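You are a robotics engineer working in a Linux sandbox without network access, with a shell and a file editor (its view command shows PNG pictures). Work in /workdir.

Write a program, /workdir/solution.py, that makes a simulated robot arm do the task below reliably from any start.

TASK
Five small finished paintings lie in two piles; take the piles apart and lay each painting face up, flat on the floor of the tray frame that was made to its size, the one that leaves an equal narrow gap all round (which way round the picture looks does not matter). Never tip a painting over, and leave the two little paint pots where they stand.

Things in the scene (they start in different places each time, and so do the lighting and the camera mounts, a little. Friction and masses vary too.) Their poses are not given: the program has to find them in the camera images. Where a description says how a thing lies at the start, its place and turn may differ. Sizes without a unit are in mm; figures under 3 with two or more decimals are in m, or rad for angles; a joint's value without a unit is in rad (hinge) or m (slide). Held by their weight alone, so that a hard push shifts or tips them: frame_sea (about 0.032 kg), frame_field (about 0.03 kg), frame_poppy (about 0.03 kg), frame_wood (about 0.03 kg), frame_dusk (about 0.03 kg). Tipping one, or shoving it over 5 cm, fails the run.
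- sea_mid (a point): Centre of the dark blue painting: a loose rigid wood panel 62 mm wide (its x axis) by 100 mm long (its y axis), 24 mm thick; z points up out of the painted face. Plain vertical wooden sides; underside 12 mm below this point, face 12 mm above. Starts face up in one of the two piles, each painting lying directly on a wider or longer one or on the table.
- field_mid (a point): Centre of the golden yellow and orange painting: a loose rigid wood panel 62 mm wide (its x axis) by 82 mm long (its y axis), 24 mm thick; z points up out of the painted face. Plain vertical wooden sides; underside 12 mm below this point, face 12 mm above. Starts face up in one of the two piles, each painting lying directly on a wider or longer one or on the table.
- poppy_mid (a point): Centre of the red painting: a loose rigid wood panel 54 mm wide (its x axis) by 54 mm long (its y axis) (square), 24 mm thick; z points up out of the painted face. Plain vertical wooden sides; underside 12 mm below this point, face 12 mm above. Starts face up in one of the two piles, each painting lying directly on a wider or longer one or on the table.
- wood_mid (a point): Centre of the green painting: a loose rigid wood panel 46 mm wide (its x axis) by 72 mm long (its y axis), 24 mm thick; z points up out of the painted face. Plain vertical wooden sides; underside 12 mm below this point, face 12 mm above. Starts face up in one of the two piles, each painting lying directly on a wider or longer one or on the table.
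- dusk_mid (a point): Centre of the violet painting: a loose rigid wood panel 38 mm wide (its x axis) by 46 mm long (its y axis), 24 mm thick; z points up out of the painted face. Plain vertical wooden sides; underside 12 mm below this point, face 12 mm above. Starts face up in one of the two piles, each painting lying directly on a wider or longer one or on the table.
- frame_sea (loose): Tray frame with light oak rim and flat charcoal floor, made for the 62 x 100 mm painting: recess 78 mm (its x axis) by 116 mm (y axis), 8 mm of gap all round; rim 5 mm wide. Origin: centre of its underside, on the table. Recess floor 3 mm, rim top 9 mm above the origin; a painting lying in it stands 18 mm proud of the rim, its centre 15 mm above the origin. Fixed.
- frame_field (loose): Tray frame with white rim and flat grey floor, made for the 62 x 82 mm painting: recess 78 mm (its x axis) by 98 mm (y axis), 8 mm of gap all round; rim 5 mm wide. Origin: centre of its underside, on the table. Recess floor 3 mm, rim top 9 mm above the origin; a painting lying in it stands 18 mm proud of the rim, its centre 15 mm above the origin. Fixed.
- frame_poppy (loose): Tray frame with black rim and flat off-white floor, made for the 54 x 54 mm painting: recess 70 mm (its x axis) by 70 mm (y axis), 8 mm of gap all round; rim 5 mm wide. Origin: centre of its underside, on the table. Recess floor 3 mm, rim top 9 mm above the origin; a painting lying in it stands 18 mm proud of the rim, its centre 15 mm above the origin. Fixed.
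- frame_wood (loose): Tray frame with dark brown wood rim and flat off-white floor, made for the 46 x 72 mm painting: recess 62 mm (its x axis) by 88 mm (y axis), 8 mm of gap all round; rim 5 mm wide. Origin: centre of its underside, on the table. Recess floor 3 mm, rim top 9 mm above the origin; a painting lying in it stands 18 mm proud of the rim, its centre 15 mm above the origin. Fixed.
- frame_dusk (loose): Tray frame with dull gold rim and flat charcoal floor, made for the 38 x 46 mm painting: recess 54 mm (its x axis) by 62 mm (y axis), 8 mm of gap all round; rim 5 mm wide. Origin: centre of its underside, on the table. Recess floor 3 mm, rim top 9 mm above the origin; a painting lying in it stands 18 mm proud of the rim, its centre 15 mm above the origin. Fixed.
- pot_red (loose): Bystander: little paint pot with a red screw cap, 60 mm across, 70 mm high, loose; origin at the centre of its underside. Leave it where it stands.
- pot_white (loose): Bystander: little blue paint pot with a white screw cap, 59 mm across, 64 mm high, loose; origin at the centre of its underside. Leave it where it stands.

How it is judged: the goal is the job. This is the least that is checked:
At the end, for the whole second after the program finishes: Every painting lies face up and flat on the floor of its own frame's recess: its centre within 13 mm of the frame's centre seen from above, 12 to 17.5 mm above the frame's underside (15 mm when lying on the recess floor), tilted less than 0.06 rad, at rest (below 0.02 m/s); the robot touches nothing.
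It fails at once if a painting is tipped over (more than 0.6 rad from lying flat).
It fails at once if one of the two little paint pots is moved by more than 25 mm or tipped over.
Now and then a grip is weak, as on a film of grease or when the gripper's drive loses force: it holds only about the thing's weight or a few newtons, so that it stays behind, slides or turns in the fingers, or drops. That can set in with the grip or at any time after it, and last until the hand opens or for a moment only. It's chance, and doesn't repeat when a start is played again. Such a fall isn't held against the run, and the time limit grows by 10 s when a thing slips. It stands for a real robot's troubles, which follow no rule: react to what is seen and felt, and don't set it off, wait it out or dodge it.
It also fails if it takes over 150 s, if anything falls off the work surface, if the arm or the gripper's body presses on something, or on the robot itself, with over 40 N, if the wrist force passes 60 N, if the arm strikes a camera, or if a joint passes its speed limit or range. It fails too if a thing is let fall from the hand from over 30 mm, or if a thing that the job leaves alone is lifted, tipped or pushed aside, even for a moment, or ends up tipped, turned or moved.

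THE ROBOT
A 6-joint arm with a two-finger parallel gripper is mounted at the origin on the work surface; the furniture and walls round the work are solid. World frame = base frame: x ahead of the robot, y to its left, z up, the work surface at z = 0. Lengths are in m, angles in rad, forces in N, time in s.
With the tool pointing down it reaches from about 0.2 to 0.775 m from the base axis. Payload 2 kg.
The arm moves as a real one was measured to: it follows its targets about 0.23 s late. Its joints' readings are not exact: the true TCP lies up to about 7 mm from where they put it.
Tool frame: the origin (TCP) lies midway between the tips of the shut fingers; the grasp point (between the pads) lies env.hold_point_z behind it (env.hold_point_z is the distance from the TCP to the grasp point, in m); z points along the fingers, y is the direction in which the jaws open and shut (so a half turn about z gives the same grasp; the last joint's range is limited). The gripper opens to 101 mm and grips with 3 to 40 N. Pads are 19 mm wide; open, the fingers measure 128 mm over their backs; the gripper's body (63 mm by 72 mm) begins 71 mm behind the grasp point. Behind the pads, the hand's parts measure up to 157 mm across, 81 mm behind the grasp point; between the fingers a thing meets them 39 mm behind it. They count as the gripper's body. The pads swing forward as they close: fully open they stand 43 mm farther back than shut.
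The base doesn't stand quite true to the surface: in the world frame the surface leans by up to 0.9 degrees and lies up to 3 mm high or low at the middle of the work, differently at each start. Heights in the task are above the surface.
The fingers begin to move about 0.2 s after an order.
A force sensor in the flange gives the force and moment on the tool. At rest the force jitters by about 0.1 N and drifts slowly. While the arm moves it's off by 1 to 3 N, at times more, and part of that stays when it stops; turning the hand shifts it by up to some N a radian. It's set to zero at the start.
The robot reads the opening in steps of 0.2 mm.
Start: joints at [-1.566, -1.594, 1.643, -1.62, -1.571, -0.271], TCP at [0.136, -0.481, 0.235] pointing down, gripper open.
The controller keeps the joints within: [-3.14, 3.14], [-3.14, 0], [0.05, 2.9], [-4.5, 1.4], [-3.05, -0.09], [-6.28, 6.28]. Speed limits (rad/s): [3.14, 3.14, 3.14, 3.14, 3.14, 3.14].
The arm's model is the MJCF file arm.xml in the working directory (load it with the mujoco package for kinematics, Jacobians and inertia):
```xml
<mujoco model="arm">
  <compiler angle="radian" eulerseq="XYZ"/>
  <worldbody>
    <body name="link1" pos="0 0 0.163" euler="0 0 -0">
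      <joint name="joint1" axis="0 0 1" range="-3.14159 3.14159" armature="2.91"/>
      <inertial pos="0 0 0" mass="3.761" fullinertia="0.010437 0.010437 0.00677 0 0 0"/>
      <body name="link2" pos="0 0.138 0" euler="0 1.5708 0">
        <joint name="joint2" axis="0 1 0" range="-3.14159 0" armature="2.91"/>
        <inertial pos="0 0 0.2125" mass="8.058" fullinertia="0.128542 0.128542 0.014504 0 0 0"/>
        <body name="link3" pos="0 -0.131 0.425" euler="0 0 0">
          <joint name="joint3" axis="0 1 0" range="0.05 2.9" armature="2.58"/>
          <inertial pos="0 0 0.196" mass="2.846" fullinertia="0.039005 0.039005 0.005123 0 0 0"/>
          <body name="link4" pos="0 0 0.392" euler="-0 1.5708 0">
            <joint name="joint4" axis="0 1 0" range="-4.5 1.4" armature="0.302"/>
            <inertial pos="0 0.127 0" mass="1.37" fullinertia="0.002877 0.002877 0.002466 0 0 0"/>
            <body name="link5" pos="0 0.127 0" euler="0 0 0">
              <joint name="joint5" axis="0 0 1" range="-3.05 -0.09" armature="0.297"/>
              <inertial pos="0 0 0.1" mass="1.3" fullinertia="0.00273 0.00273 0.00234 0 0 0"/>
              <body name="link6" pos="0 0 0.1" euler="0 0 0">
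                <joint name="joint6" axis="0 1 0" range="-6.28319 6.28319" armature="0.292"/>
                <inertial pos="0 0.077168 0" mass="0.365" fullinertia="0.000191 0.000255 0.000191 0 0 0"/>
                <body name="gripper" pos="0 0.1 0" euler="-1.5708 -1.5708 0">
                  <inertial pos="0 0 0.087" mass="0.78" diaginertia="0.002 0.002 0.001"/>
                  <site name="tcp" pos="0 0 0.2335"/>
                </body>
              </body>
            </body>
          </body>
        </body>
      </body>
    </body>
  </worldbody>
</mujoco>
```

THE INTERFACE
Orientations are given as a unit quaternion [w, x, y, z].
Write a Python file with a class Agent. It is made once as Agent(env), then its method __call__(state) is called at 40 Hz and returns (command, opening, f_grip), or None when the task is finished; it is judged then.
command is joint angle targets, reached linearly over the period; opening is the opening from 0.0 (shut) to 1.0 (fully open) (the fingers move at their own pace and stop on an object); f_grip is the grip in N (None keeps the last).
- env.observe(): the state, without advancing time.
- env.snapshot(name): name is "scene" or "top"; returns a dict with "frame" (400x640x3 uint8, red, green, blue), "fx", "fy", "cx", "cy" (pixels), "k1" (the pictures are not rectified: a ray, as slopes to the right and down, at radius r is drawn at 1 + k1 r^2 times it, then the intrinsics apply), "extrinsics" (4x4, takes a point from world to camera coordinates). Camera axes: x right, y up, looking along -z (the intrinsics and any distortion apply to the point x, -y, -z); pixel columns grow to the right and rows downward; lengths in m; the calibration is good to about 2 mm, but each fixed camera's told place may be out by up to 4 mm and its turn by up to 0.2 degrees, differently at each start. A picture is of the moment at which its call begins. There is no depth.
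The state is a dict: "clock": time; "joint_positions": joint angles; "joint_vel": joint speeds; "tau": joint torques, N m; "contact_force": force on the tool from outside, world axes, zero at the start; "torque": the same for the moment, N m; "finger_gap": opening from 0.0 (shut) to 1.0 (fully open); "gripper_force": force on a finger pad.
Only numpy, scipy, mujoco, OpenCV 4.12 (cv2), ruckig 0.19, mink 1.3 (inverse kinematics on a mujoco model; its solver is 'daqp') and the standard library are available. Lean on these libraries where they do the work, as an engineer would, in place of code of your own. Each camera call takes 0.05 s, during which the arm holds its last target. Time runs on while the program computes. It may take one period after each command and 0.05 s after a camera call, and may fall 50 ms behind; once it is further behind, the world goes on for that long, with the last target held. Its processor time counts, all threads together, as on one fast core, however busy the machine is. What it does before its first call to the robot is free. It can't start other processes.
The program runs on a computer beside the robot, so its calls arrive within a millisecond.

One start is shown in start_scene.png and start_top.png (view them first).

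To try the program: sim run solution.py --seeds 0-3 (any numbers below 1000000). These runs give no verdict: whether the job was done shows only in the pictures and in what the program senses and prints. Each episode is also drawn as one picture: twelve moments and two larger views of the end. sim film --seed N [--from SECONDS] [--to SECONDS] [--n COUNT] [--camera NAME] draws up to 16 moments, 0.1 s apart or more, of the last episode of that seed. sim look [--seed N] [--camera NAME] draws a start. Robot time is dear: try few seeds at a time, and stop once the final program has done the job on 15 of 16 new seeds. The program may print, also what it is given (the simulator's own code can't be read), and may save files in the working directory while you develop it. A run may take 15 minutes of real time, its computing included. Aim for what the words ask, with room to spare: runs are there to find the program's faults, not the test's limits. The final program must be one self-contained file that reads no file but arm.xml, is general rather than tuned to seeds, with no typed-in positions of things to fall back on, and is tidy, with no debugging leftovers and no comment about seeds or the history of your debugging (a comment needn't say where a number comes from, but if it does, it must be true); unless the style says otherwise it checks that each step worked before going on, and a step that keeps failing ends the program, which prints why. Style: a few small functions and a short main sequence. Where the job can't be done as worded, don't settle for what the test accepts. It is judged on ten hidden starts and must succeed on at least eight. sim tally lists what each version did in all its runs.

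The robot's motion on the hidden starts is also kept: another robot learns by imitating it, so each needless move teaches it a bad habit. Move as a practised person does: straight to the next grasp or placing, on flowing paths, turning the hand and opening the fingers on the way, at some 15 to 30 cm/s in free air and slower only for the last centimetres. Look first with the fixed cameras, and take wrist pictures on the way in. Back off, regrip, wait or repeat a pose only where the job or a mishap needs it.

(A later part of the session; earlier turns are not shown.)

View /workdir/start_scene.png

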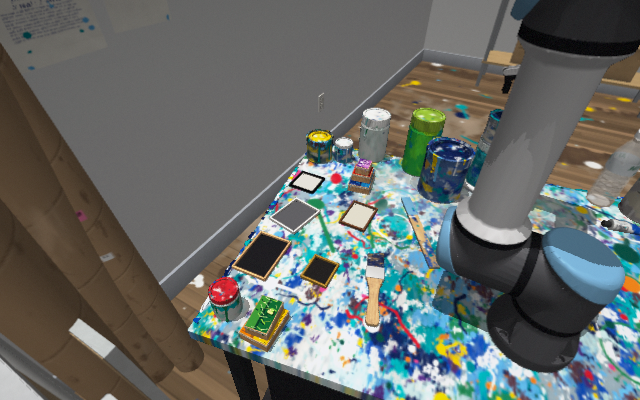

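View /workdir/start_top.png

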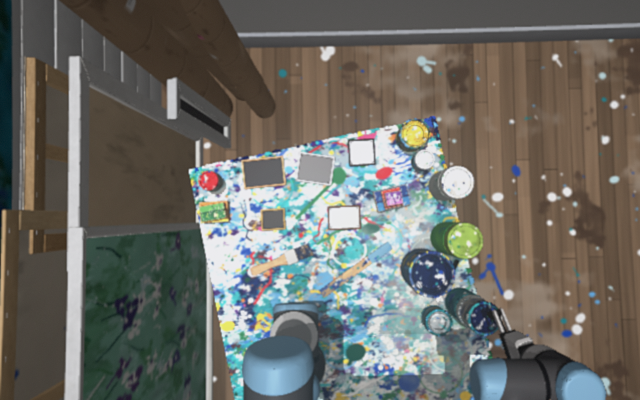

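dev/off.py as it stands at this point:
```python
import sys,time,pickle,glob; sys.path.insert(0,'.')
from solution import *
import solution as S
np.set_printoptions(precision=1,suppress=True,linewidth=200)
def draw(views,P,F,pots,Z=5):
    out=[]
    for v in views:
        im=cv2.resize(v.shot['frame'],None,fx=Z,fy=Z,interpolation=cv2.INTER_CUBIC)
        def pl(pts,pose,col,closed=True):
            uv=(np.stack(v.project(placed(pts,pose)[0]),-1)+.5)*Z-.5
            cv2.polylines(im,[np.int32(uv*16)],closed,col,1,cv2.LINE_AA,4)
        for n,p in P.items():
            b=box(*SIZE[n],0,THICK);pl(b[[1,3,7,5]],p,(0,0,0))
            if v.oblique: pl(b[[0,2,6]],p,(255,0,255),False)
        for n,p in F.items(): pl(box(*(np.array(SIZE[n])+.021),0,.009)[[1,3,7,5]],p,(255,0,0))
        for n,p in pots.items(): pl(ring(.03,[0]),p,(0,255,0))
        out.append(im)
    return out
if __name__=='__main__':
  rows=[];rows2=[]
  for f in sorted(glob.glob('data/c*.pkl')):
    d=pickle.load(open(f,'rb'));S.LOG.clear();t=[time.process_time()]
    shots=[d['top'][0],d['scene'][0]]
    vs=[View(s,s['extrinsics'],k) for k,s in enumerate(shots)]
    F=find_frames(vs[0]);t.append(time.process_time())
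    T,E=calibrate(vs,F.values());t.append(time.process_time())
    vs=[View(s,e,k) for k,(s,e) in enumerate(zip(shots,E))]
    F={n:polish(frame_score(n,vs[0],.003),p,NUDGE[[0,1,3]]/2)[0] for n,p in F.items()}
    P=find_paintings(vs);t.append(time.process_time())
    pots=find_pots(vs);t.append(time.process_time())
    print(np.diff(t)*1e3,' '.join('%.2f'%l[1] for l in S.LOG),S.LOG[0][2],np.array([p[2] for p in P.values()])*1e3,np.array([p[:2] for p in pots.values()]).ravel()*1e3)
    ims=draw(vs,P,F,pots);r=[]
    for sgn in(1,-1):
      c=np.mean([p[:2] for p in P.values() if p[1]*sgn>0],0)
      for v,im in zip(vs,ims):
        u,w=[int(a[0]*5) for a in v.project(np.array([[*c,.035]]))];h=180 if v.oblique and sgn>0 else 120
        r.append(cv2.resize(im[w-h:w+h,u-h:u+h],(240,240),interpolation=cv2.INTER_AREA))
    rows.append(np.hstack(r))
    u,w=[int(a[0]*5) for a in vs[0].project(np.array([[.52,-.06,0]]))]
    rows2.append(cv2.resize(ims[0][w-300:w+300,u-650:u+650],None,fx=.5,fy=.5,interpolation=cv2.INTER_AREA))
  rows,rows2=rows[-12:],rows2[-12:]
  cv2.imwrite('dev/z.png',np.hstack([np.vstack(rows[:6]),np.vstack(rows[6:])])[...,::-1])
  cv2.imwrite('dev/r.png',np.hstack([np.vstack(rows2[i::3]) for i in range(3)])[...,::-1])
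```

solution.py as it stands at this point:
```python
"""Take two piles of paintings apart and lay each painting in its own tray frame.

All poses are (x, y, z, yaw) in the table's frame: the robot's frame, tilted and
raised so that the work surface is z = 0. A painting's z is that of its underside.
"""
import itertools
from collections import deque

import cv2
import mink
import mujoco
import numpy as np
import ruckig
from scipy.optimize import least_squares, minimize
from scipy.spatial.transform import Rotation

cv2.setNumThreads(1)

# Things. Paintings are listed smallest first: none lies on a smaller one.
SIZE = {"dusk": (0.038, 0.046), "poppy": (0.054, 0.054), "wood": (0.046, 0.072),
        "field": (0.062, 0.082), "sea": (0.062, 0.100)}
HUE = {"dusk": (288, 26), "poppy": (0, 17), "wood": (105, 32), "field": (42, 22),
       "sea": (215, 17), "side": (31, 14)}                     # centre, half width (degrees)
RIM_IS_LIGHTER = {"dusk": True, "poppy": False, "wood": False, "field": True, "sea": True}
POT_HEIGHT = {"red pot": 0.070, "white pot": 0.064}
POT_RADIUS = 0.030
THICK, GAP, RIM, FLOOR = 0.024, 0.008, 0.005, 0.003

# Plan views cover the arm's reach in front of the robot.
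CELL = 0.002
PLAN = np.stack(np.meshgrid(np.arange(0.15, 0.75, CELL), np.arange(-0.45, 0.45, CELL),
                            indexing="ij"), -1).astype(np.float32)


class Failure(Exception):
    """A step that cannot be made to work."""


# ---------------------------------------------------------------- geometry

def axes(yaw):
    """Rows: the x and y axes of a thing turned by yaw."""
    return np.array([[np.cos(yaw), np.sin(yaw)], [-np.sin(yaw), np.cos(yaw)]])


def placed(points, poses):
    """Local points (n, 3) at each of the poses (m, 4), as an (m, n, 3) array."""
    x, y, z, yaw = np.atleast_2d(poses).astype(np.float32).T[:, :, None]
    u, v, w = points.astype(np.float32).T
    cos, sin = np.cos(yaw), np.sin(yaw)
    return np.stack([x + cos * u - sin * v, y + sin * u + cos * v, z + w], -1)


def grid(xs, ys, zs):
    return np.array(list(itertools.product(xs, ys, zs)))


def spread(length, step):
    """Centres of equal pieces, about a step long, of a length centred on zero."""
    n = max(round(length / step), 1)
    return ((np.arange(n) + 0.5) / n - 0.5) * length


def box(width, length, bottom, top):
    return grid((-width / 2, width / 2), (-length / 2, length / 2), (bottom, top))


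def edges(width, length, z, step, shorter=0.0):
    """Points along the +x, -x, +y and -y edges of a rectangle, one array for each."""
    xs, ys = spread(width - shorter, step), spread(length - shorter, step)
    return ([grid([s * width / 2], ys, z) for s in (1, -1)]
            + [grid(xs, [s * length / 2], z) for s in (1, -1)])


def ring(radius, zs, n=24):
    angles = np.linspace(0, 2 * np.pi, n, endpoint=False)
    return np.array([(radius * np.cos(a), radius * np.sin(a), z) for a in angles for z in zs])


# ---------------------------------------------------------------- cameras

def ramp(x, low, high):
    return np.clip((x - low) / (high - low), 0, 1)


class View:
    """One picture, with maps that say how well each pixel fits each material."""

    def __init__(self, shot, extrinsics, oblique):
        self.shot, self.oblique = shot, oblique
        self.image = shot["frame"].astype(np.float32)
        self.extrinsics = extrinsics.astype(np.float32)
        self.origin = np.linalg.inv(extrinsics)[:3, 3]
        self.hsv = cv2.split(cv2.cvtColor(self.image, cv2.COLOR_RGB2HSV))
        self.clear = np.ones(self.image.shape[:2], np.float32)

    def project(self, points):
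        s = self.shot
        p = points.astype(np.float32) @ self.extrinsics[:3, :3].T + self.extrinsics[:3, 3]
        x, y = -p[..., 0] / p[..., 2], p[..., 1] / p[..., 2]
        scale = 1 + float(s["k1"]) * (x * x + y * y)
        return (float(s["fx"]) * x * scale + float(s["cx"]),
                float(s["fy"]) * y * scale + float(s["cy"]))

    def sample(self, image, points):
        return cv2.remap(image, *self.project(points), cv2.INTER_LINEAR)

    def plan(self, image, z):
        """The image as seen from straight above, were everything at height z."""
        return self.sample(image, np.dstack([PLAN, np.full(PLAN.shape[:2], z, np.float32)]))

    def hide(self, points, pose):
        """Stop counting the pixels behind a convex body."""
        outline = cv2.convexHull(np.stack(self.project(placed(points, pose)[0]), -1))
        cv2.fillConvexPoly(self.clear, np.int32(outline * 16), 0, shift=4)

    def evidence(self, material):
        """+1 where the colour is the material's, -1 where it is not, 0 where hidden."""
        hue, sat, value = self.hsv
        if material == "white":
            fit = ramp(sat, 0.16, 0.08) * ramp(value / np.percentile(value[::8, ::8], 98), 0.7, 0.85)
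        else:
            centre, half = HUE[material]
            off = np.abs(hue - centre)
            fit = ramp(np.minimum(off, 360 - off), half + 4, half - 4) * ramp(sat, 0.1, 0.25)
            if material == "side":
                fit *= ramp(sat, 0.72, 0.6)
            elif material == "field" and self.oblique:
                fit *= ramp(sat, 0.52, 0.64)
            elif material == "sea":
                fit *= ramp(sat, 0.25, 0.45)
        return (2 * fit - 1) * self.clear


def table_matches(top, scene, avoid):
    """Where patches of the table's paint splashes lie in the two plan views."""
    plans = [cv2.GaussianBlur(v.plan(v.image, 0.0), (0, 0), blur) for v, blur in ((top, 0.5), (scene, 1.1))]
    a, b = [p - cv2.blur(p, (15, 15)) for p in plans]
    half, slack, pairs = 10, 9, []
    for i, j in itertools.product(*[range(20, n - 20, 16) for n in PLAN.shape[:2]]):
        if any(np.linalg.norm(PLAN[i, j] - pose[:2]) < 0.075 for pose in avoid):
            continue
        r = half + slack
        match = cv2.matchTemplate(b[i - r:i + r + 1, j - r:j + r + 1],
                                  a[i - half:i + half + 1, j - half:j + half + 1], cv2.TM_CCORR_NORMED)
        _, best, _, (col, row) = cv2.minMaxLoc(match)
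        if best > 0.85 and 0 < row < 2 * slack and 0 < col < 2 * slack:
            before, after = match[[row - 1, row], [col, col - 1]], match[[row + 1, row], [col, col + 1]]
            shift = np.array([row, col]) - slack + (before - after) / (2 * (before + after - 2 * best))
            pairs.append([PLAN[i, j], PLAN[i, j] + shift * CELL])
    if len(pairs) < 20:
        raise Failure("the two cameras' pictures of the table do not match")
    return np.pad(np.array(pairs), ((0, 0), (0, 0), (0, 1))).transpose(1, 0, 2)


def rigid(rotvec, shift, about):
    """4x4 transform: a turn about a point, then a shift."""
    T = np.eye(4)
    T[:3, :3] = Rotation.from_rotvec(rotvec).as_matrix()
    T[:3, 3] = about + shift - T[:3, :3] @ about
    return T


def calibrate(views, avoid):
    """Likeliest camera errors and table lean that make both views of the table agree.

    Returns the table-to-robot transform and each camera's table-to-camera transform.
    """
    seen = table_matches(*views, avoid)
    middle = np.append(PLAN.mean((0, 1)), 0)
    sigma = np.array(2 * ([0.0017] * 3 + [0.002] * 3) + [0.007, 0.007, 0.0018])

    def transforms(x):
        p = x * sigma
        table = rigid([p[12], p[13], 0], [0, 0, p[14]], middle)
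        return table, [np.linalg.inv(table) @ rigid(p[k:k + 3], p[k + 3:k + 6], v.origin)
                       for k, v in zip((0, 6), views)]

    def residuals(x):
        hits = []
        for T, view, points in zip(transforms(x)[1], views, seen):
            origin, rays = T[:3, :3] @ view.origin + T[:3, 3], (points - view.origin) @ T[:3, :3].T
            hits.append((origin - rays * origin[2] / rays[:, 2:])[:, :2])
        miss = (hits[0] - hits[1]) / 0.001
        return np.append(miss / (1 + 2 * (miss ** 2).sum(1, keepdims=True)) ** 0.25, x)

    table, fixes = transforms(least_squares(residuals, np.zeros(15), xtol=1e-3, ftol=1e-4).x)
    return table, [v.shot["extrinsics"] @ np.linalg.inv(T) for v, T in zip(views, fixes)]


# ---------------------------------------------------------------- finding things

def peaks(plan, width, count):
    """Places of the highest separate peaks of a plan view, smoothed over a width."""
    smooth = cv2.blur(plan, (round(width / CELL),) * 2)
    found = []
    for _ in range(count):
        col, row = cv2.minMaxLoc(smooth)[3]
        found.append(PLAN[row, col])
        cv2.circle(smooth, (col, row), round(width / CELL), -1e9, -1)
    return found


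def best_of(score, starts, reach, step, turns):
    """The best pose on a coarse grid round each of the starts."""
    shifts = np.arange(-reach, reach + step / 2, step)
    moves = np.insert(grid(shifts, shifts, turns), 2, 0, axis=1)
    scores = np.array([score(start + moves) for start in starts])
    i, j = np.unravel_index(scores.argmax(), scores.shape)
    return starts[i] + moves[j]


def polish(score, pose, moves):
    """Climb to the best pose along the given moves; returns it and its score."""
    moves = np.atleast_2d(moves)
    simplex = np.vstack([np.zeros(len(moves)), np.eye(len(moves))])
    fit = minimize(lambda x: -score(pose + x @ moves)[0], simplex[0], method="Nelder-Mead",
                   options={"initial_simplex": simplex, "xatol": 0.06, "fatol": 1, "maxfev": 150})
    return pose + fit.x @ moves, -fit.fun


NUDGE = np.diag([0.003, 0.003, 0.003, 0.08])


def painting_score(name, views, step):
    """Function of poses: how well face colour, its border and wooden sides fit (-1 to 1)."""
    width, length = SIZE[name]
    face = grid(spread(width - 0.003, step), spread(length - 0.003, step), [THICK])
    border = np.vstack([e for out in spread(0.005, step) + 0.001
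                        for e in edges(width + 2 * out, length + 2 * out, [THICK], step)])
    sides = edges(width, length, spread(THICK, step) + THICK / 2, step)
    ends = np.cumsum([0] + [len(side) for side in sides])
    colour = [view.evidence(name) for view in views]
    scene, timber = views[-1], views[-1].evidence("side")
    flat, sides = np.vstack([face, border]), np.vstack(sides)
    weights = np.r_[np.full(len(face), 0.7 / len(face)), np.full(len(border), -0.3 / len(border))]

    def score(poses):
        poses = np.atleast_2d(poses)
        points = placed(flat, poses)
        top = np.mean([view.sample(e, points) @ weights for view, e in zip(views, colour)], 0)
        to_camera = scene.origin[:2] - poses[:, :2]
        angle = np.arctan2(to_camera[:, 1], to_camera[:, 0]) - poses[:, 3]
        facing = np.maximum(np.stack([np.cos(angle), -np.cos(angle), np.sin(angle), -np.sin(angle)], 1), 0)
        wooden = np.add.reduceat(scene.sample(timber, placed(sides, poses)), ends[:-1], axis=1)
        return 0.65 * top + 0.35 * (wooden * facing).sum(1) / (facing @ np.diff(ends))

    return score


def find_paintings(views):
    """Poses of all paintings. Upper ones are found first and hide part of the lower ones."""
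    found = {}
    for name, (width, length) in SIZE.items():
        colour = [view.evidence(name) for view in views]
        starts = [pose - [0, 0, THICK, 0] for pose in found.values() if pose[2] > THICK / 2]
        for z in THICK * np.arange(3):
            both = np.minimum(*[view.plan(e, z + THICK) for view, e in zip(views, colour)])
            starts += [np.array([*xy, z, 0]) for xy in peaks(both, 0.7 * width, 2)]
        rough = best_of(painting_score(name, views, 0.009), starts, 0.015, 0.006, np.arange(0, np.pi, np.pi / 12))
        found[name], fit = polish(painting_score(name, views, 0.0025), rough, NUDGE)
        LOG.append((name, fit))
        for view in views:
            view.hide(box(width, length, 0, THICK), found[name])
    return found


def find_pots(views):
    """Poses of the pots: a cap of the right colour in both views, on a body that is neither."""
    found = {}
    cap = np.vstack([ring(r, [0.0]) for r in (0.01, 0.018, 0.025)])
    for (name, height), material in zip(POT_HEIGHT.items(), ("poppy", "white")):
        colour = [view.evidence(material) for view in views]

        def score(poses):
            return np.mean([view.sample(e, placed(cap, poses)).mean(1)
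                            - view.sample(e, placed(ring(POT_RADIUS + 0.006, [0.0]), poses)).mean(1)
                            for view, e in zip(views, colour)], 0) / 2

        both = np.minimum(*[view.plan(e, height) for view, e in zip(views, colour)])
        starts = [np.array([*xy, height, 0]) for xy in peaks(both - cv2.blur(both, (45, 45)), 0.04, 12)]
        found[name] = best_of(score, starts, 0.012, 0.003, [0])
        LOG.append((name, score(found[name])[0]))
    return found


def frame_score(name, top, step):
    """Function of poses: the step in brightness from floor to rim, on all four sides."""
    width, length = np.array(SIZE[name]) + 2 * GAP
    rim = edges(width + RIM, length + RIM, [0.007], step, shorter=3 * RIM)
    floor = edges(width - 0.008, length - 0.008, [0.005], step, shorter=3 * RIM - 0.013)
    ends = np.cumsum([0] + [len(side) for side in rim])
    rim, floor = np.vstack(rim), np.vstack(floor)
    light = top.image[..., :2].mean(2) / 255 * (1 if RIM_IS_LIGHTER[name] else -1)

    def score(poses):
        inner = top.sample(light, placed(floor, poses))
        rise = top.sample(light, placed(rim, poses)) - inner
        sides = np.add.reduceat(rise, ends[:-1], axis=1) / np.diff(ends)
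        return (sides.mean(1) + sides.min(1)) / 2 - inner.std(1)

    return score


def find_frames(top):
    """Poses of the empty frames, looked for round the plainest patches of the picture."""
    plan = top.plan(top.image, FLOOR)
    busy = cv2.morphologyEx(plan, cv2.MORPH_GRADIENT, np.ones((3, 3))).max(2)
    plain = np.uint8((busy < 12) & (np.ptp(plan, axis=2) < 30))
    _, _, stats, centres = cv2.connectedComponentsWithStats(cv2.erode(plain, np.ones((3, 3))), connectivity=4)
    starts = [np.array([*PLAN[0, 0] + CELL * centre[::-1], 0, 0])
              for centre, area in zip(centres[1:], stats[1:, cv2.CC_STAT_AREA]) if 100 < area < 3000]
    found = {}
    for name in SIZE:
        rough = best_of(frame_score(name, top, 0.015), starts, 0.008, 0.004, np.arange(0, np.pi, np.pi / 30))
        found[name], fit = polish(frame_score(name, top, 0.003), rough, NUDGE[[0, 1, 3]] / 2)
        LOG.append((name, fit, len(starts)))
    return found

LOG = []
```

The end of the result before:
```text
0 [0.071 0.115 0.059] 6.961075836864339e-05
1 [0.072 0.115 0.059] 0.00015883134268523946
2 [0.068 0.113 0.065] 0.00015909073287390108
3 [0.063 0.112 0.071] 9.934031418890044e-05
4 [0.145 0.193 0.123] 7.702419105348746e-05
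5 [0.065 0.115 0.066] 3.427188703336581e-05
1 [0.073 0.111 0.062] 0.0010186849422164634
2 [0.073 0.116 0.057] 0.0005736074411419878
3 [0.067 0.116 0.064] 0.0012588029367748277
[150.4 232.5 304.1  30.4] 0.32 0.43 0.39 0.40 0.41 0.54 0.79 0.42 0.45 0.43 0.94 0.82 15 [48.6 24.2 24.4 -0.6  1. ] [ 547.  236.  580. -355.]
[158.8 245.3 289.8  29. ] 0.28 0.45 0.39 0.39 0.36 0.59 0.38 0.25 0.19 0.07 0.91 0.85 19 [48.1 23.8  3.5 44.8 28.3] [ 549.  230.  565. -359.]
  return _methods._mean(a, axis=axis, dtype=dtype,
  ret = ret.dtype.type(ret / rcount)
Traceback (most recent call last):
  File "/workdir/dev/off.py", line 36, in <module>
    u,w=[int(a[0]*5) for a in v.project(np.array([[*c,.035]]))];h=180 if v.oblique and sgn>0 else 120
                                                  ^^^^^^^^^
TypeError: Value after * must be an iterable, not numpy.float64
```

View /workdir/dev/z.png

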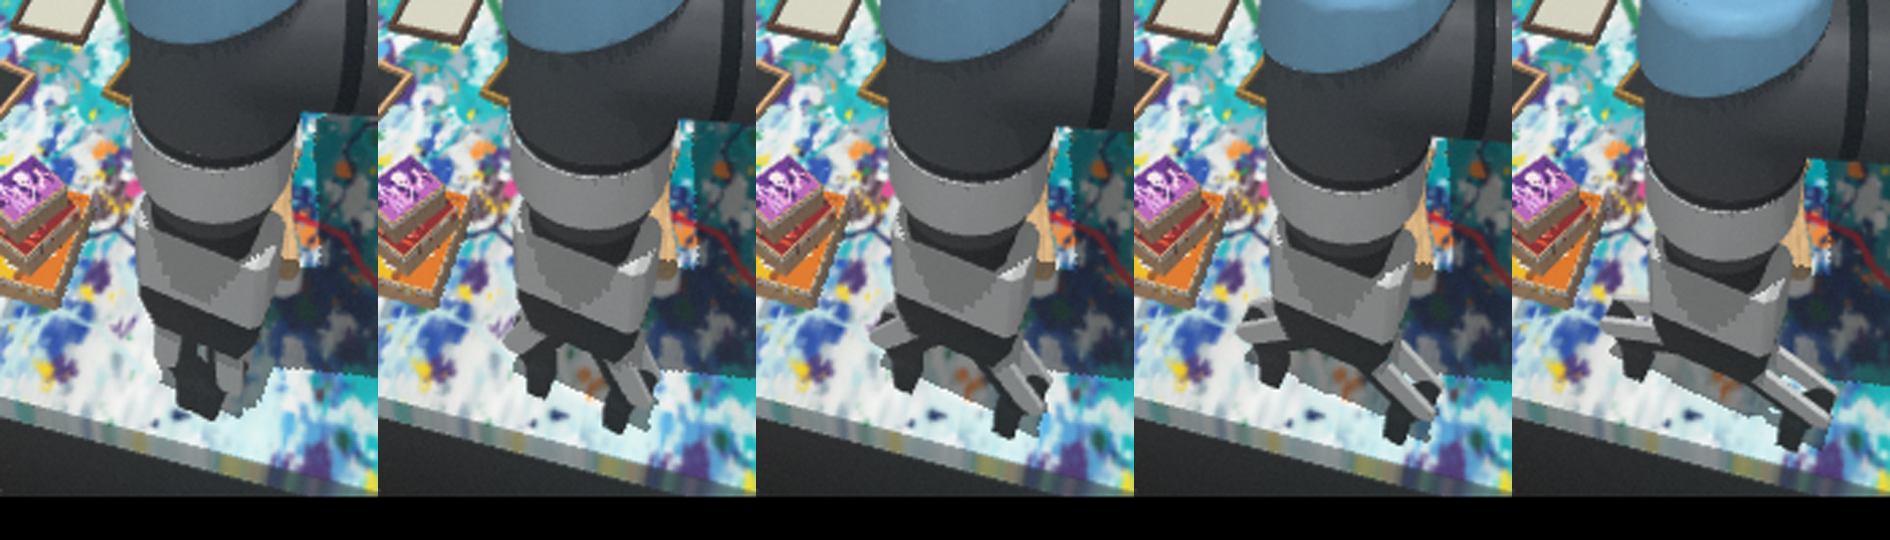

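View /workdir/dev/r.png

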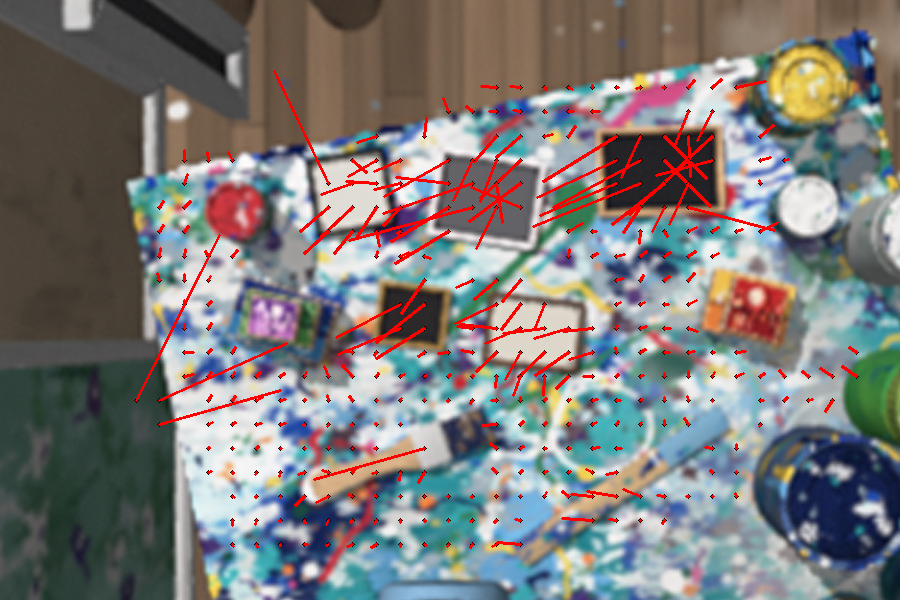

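```bash
cd /workdir; python - <<'E'
s=open('solution.py').read()
s=s.replace('''    """Places of the highest separate peaks of a plan view, smoothed over a width."""
    smooth = cv2.blur(plan, (round(width / CELL),) * 2)
''','''    """Places where a patch of about this width stands out most from its surroundings."""
    cells = round(width / CELL)
    smooth = cv2.blur(plan, (cells, cells)) - cv2.blur(plan, (2 * cells, 2 * cells))
''').replace("round(width / CELL), -1e9","cells, -1e9").replace("peaks(both - cv2.blur(both, (45, 45)), 0.04, 12)","peaks(both, 0.045, 12)").replace("peaks(both, 0.7 * width, 2)","peaks(both, 0.9 * width, 3)")
open('solution.py','w').write(s)
E
sed -i 's/c=np.mean(\[p\[:2\] for p in P.values() if p\[1\]\*sgn>0\],0)/c=np.median([p[:2] for p in P.values() if p[1]*sgn>0] or [[.43,.24*sgn]],0)/' dev/off.py
OMP_NUM_THREADS=1 OPENBLAS_NUM_THREADS=1 python dev/off.py
```

View /workdir/dev/z.png

View /workdir/dev/r.png

```text
[157.1 244.6 342.9  32.8] 0.32 0.43 0.39 0.40 0.41 0.54 0.79 0.42 0.45 0.43 0.93 0.82 15 [48.8 24.2 24.3 -0.6  1.6] [ 549.  239.  580. -355.]
[173.8 246.  357.   32.3] 0.28 0.45 0.39 0.39 0.36 0.59 0.38 0.56 0.39 0.39 0.92 0.84 19 [48.1 23.5 25.  -0.8  1.1] [ 551.  230.  565. -358.]
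[157.7 252.3 349.3  31.3] 0.36 0.46 0.37 0.36 0.51 0.60 0.71 0.42 0.29 0.23 0.91 0.86 18 [48.2 24.1 22.9 -6.5  2.5] [ 548.  212.  560. -343.]
[157.4 236.1 325.5  31.2] 0.28 0.48 0.43 0.29 0.33 0.58 0.34 0.57 0.35 0.43 0.92 0.79 17 [49.3 26.4 23.4 -0.1 -0.2] [ 534.  264.  582. -368.]
[178.1 254.1 328.5  29. ] 0.36 0.46 0.35 0.24 0.44 0.56 0.64 0.43 0.37 0.41 0.89 0.83 24 [48.3 25.8 22.9 -0.7  1.2] [ 543.  224.  580. -365.]
[189.2 240.7 331.4  29.5] 0.35 0.46 0.36 0.18 0.39 0.59 0.40 0.56 0.37 0.42 0.87 0.84 27 [48.9 25.  24.4  1.2  0.6] [ 553.  230.  566. -353.]
[174.6 243.5 338.7  26. ] 0.25 0.35 0.29 0.15 0.29 0.53 0.69 0.42 0.32 0.43 0.89 0.82 26 [50.1 25.  20.7  1.1  1. ] [ 558.  238.  586. -367.]
[165.2 255.6 319.4  29.8] 0.29 0.41 0.37 0.20 0.37 0.60 0.33 0.62 0.35 0.40 0.89 0.81 20 [48.2 22.3 24.4 -0.6  0.7] [ 550.  220.  584. -366.]
[168.5 231.9 342.6  28.7] 0.31 0.44 0.41 0.21 0.38 0.53 0.69 0.34 0.37 0.43 0.88 0.85 21 [48.  23.7 25.   3.5  0.3] [ 555.  235.  576. -359.]
[187.3 235.6 344.1  30.7] 0.33 0.45 0.37 0.18 0.37 0.57 0.43 0.68 0.43 0.39 0.90 0.75 27 [48.5 22.3 25.5 -0.   0.1] [ 545.  236.  574. -372.]
[157.8 248.7 325.1  30.5] 0.30 0.45 0.39 0.34 0.33 0.65 0.69 0.46 0.43 0.46 0.91 0.88 18 [48.5 25.3 23.7 -3.3  0.2] [ 548.  224.  572. -347.]
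[145.1 241.9 329.3  29.9] 0.34 0.46 0.35 0.43 0.45 0.65 0.75 0.44 0.40 0.44 0.91 0.76 15 [47.6 24.7 24.8  1.4  1.3] [ 533.  209.  538. -340.]
```

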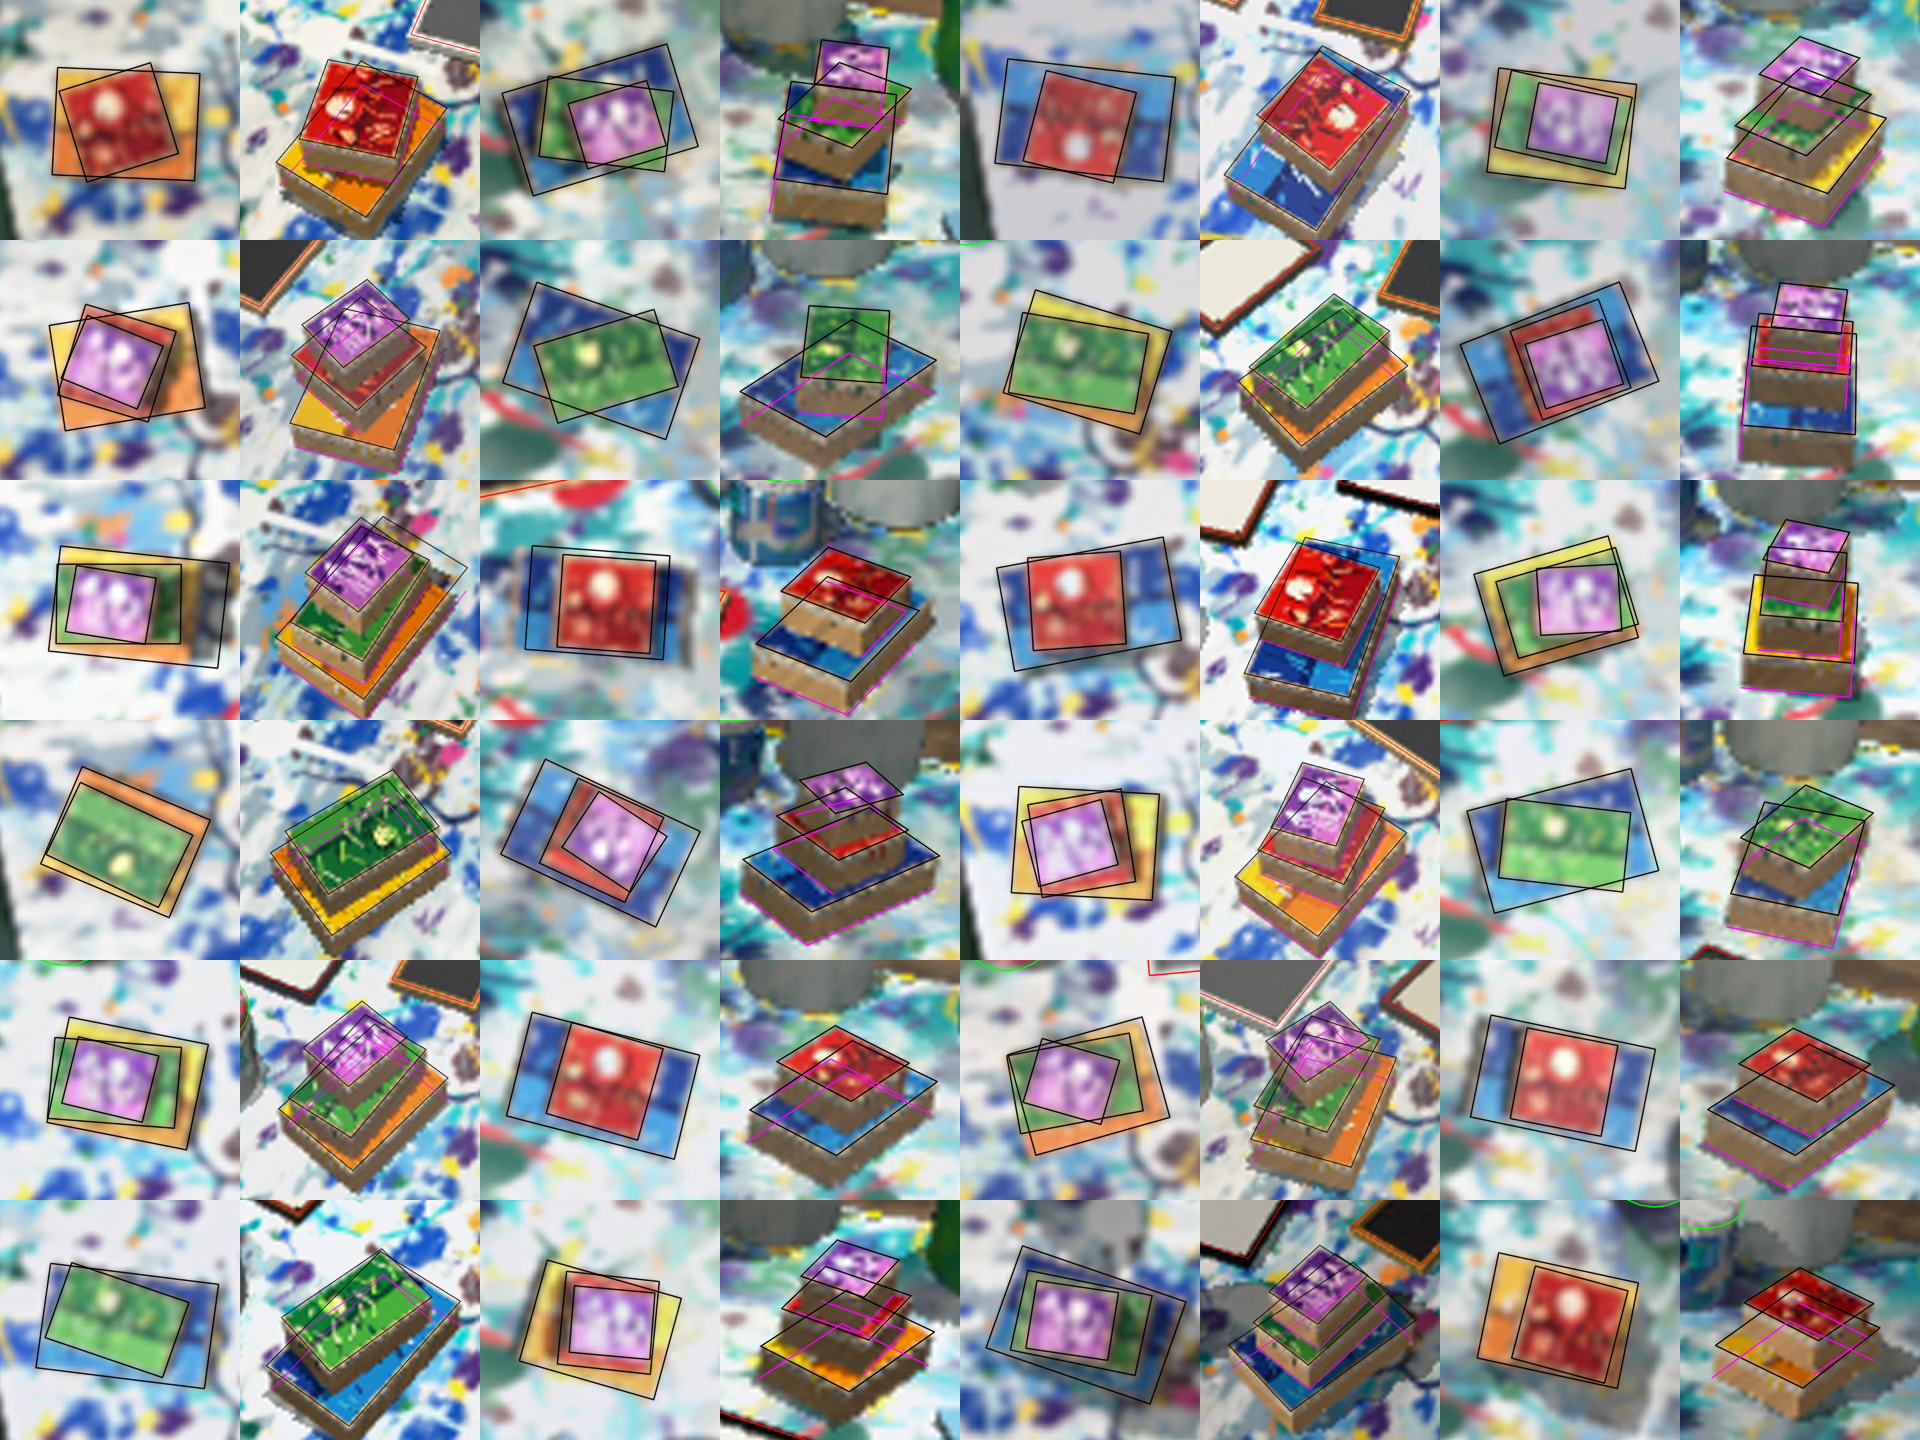

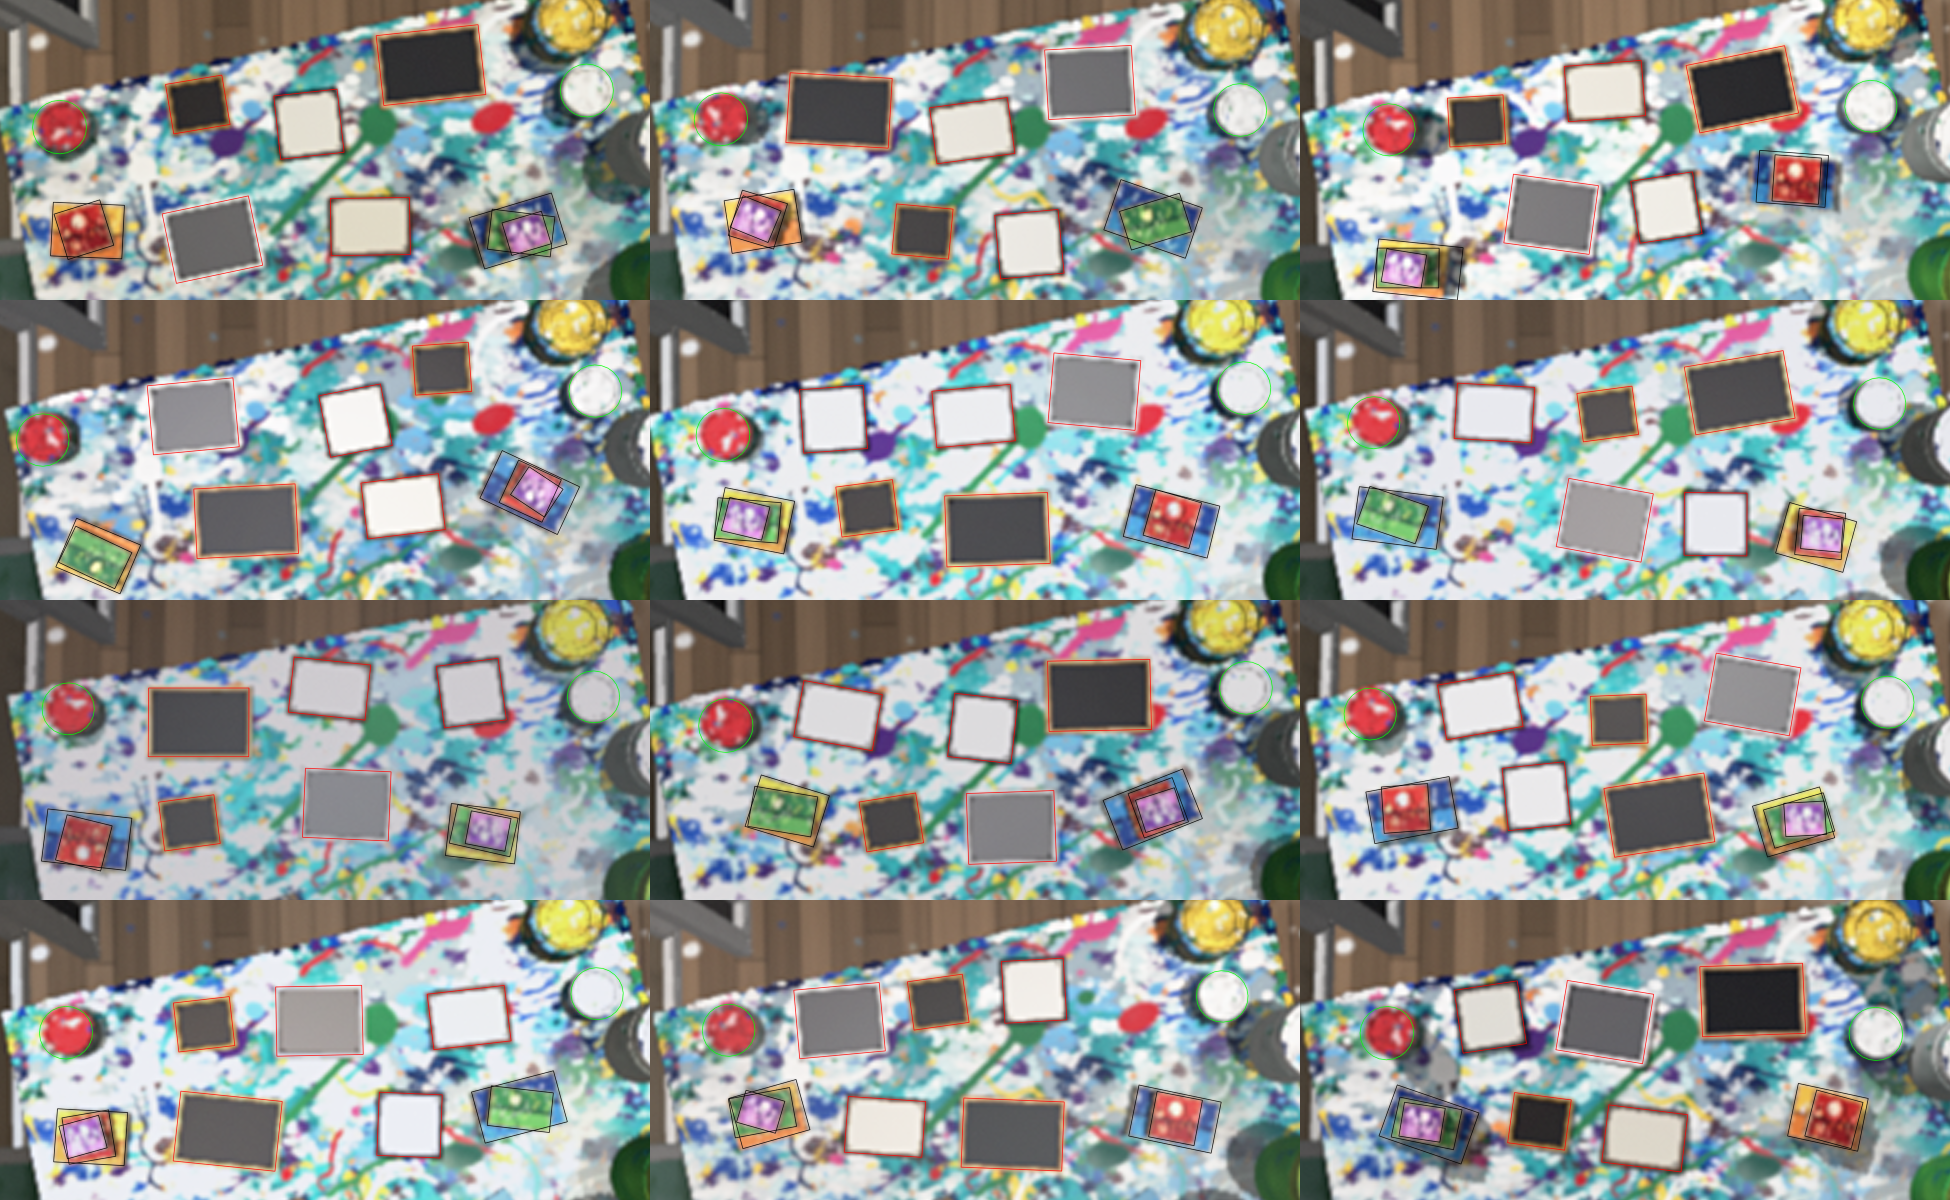

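```bash
cd /workdir; cat > dev/ev.py <<'E'
import sys; sys.path.insert(0,'dev')
from off import *
rows=[];st={}
for k,f in enumerate(sorted(glob.glob('data/c*.pkl'))):
    d=pickle.load(open(f,'rb'))
    shots=[d['top'][0],d['scene'][0]]
    vs=[View(s,s['extrinsics'],k) for k,s in enumerate(shots)]
    F=find_frames(vs[0]);T,E=calibrate(vs,F.values())
    vs=[View(s,e,k) for k,(s,e) in enumerate(zip(shots,E))]
    P=find_paintings(vs)
    for v in vs:v.clear[:]=1
    if k in(2,3,10,11):
     for sgn in(1,-1):
      r=[];c=np.median([p[:2] for p in P.values() if p[1]*sgn>0],0)
      for v in vs:
        u,w=[int(a[0]) for a in v.project(np.array([[*c,.035]]))];h=40 if v.oblique and sgn>0 else 28
        cr=lambda im:cv2.resize(im[w-h:w+h,u-h:u+h],(230,230),interpolation=cv2.INTER_NEAREST)
        e=lambda *m:np.uint8(np.dstack([v.evidence(a) for a in m])*127+127)
        r+=[cr(v.shot['frame']),cr(e('field','side','sea')),cr(e('poppy','wood','dusk'))]
      rows.append(np.hstack(r))
    if k==2:continue
    for n,p in P.items():
      for v in vs:
        for cl,pts in((n,grid(spread(SIZE[n][0]-.01,.002),spread(SIZE[n][1]-.01,.002),[THICK])),('side',grid(spread(SIZE[n][0]-.01,.002),[SIZE[n][1]/2*np.sign(np.cos(p[3]))],[.006,.012,.016]))):
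          if cl=='side' and not v.oblique:continue
          u,w=[np.round(a[0]).astype(int) for a in v.project(placed(pts,p))];ok=v.clear[w,u]>0
          h=np.stack([c[w,u][ok] for c in v.hsv],1)*[1,100,1]
          if cl=='poppy':h[:,0]=(h[:,0]+180)%360-180
          st.setdefault((cl,v.oblique),[]).append(h)
        v.hide(box(*SIZE[n],0,THICK),p)
for k,h in st.items():print(k,np.percentile(np.vstack(h),[3,10,25,50,75,90,97],axis=0).T.round().astype(int).tolist())
cv2.imwrite('dev/z.png',np.vstack(rows)[...,::-1])
E
python dev/ev.py
```

View /workdir/dev/z.png

```text
('dusk', 0) [[264, 271, 276, 286, 298, 305, 313], [6, 10, 16, 23, 30, 39, 47], [157, 173, 190, 208, 225, 234, 241]]
('dusk', 1) [[263, 274, 278, 292, 302, 311, 331], [3, 12, 24, 33, 45, 55, 66], [114, 137, 165, 193, 221, 235, 241]]
('side', 1) [[22, 29, 30, 32, 34, 37, 57], [16, 25, 34, 40, 47, 50, 52], [80, 91, 100, 117, 131, 148, 171]]
('poppy', 0) [[-5, -3, 0, 2, 5, 12, 24], [10, 35, 50, 59, 67, 73, 77], [129, 141, 164, 188, 213, 230, 237]]
('poppy', 1) [[-6, -4, -1, 1, 6, 16, 36], [24, 51, 63, 74, 87, 94, 97], [97, 112, 140, 169, 209, 227, 240]]
('wood', 0) [[77, 103, 112, 118, 131, 138, 141], [22, 27, 33, 38, 43, 46, 51], [105, 123, 139, 158, 182, 205, 218]]
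('wood', 1) [[78, 97, 114, 120, 137, 142, 148], [31, 38, 47, 56, 63, 80, 88], [73, 89, 110, 133, 166, 177, 221]]
('field', 0) [[23, 24, 26, 38, 48, 58, 61], [41, 47, 52, 58, 63, 68, 73], [149, 178, 205, 226, 235, 240, 248]]
('field', 1) [[24, 24, 27, 30, 44, 47, 52], [46, 72, 78, 83, 100, 100, 100], [121, 155, 186, 225, 235, 240, 242]]
('sea', 0) [[201, 205, 207, 217, 224, 226, 232], [27, 37, 49, 56, 62, 65, 70], [98, 121, 143, 164, 196, 220, 228]]
('sea', 1) [[196, 202, 205, 210, 223, 225, 228], [35, 55, 64, 73, 86, 89, 92], [76, 91, 119, 143, 179, 205, 211]]
```

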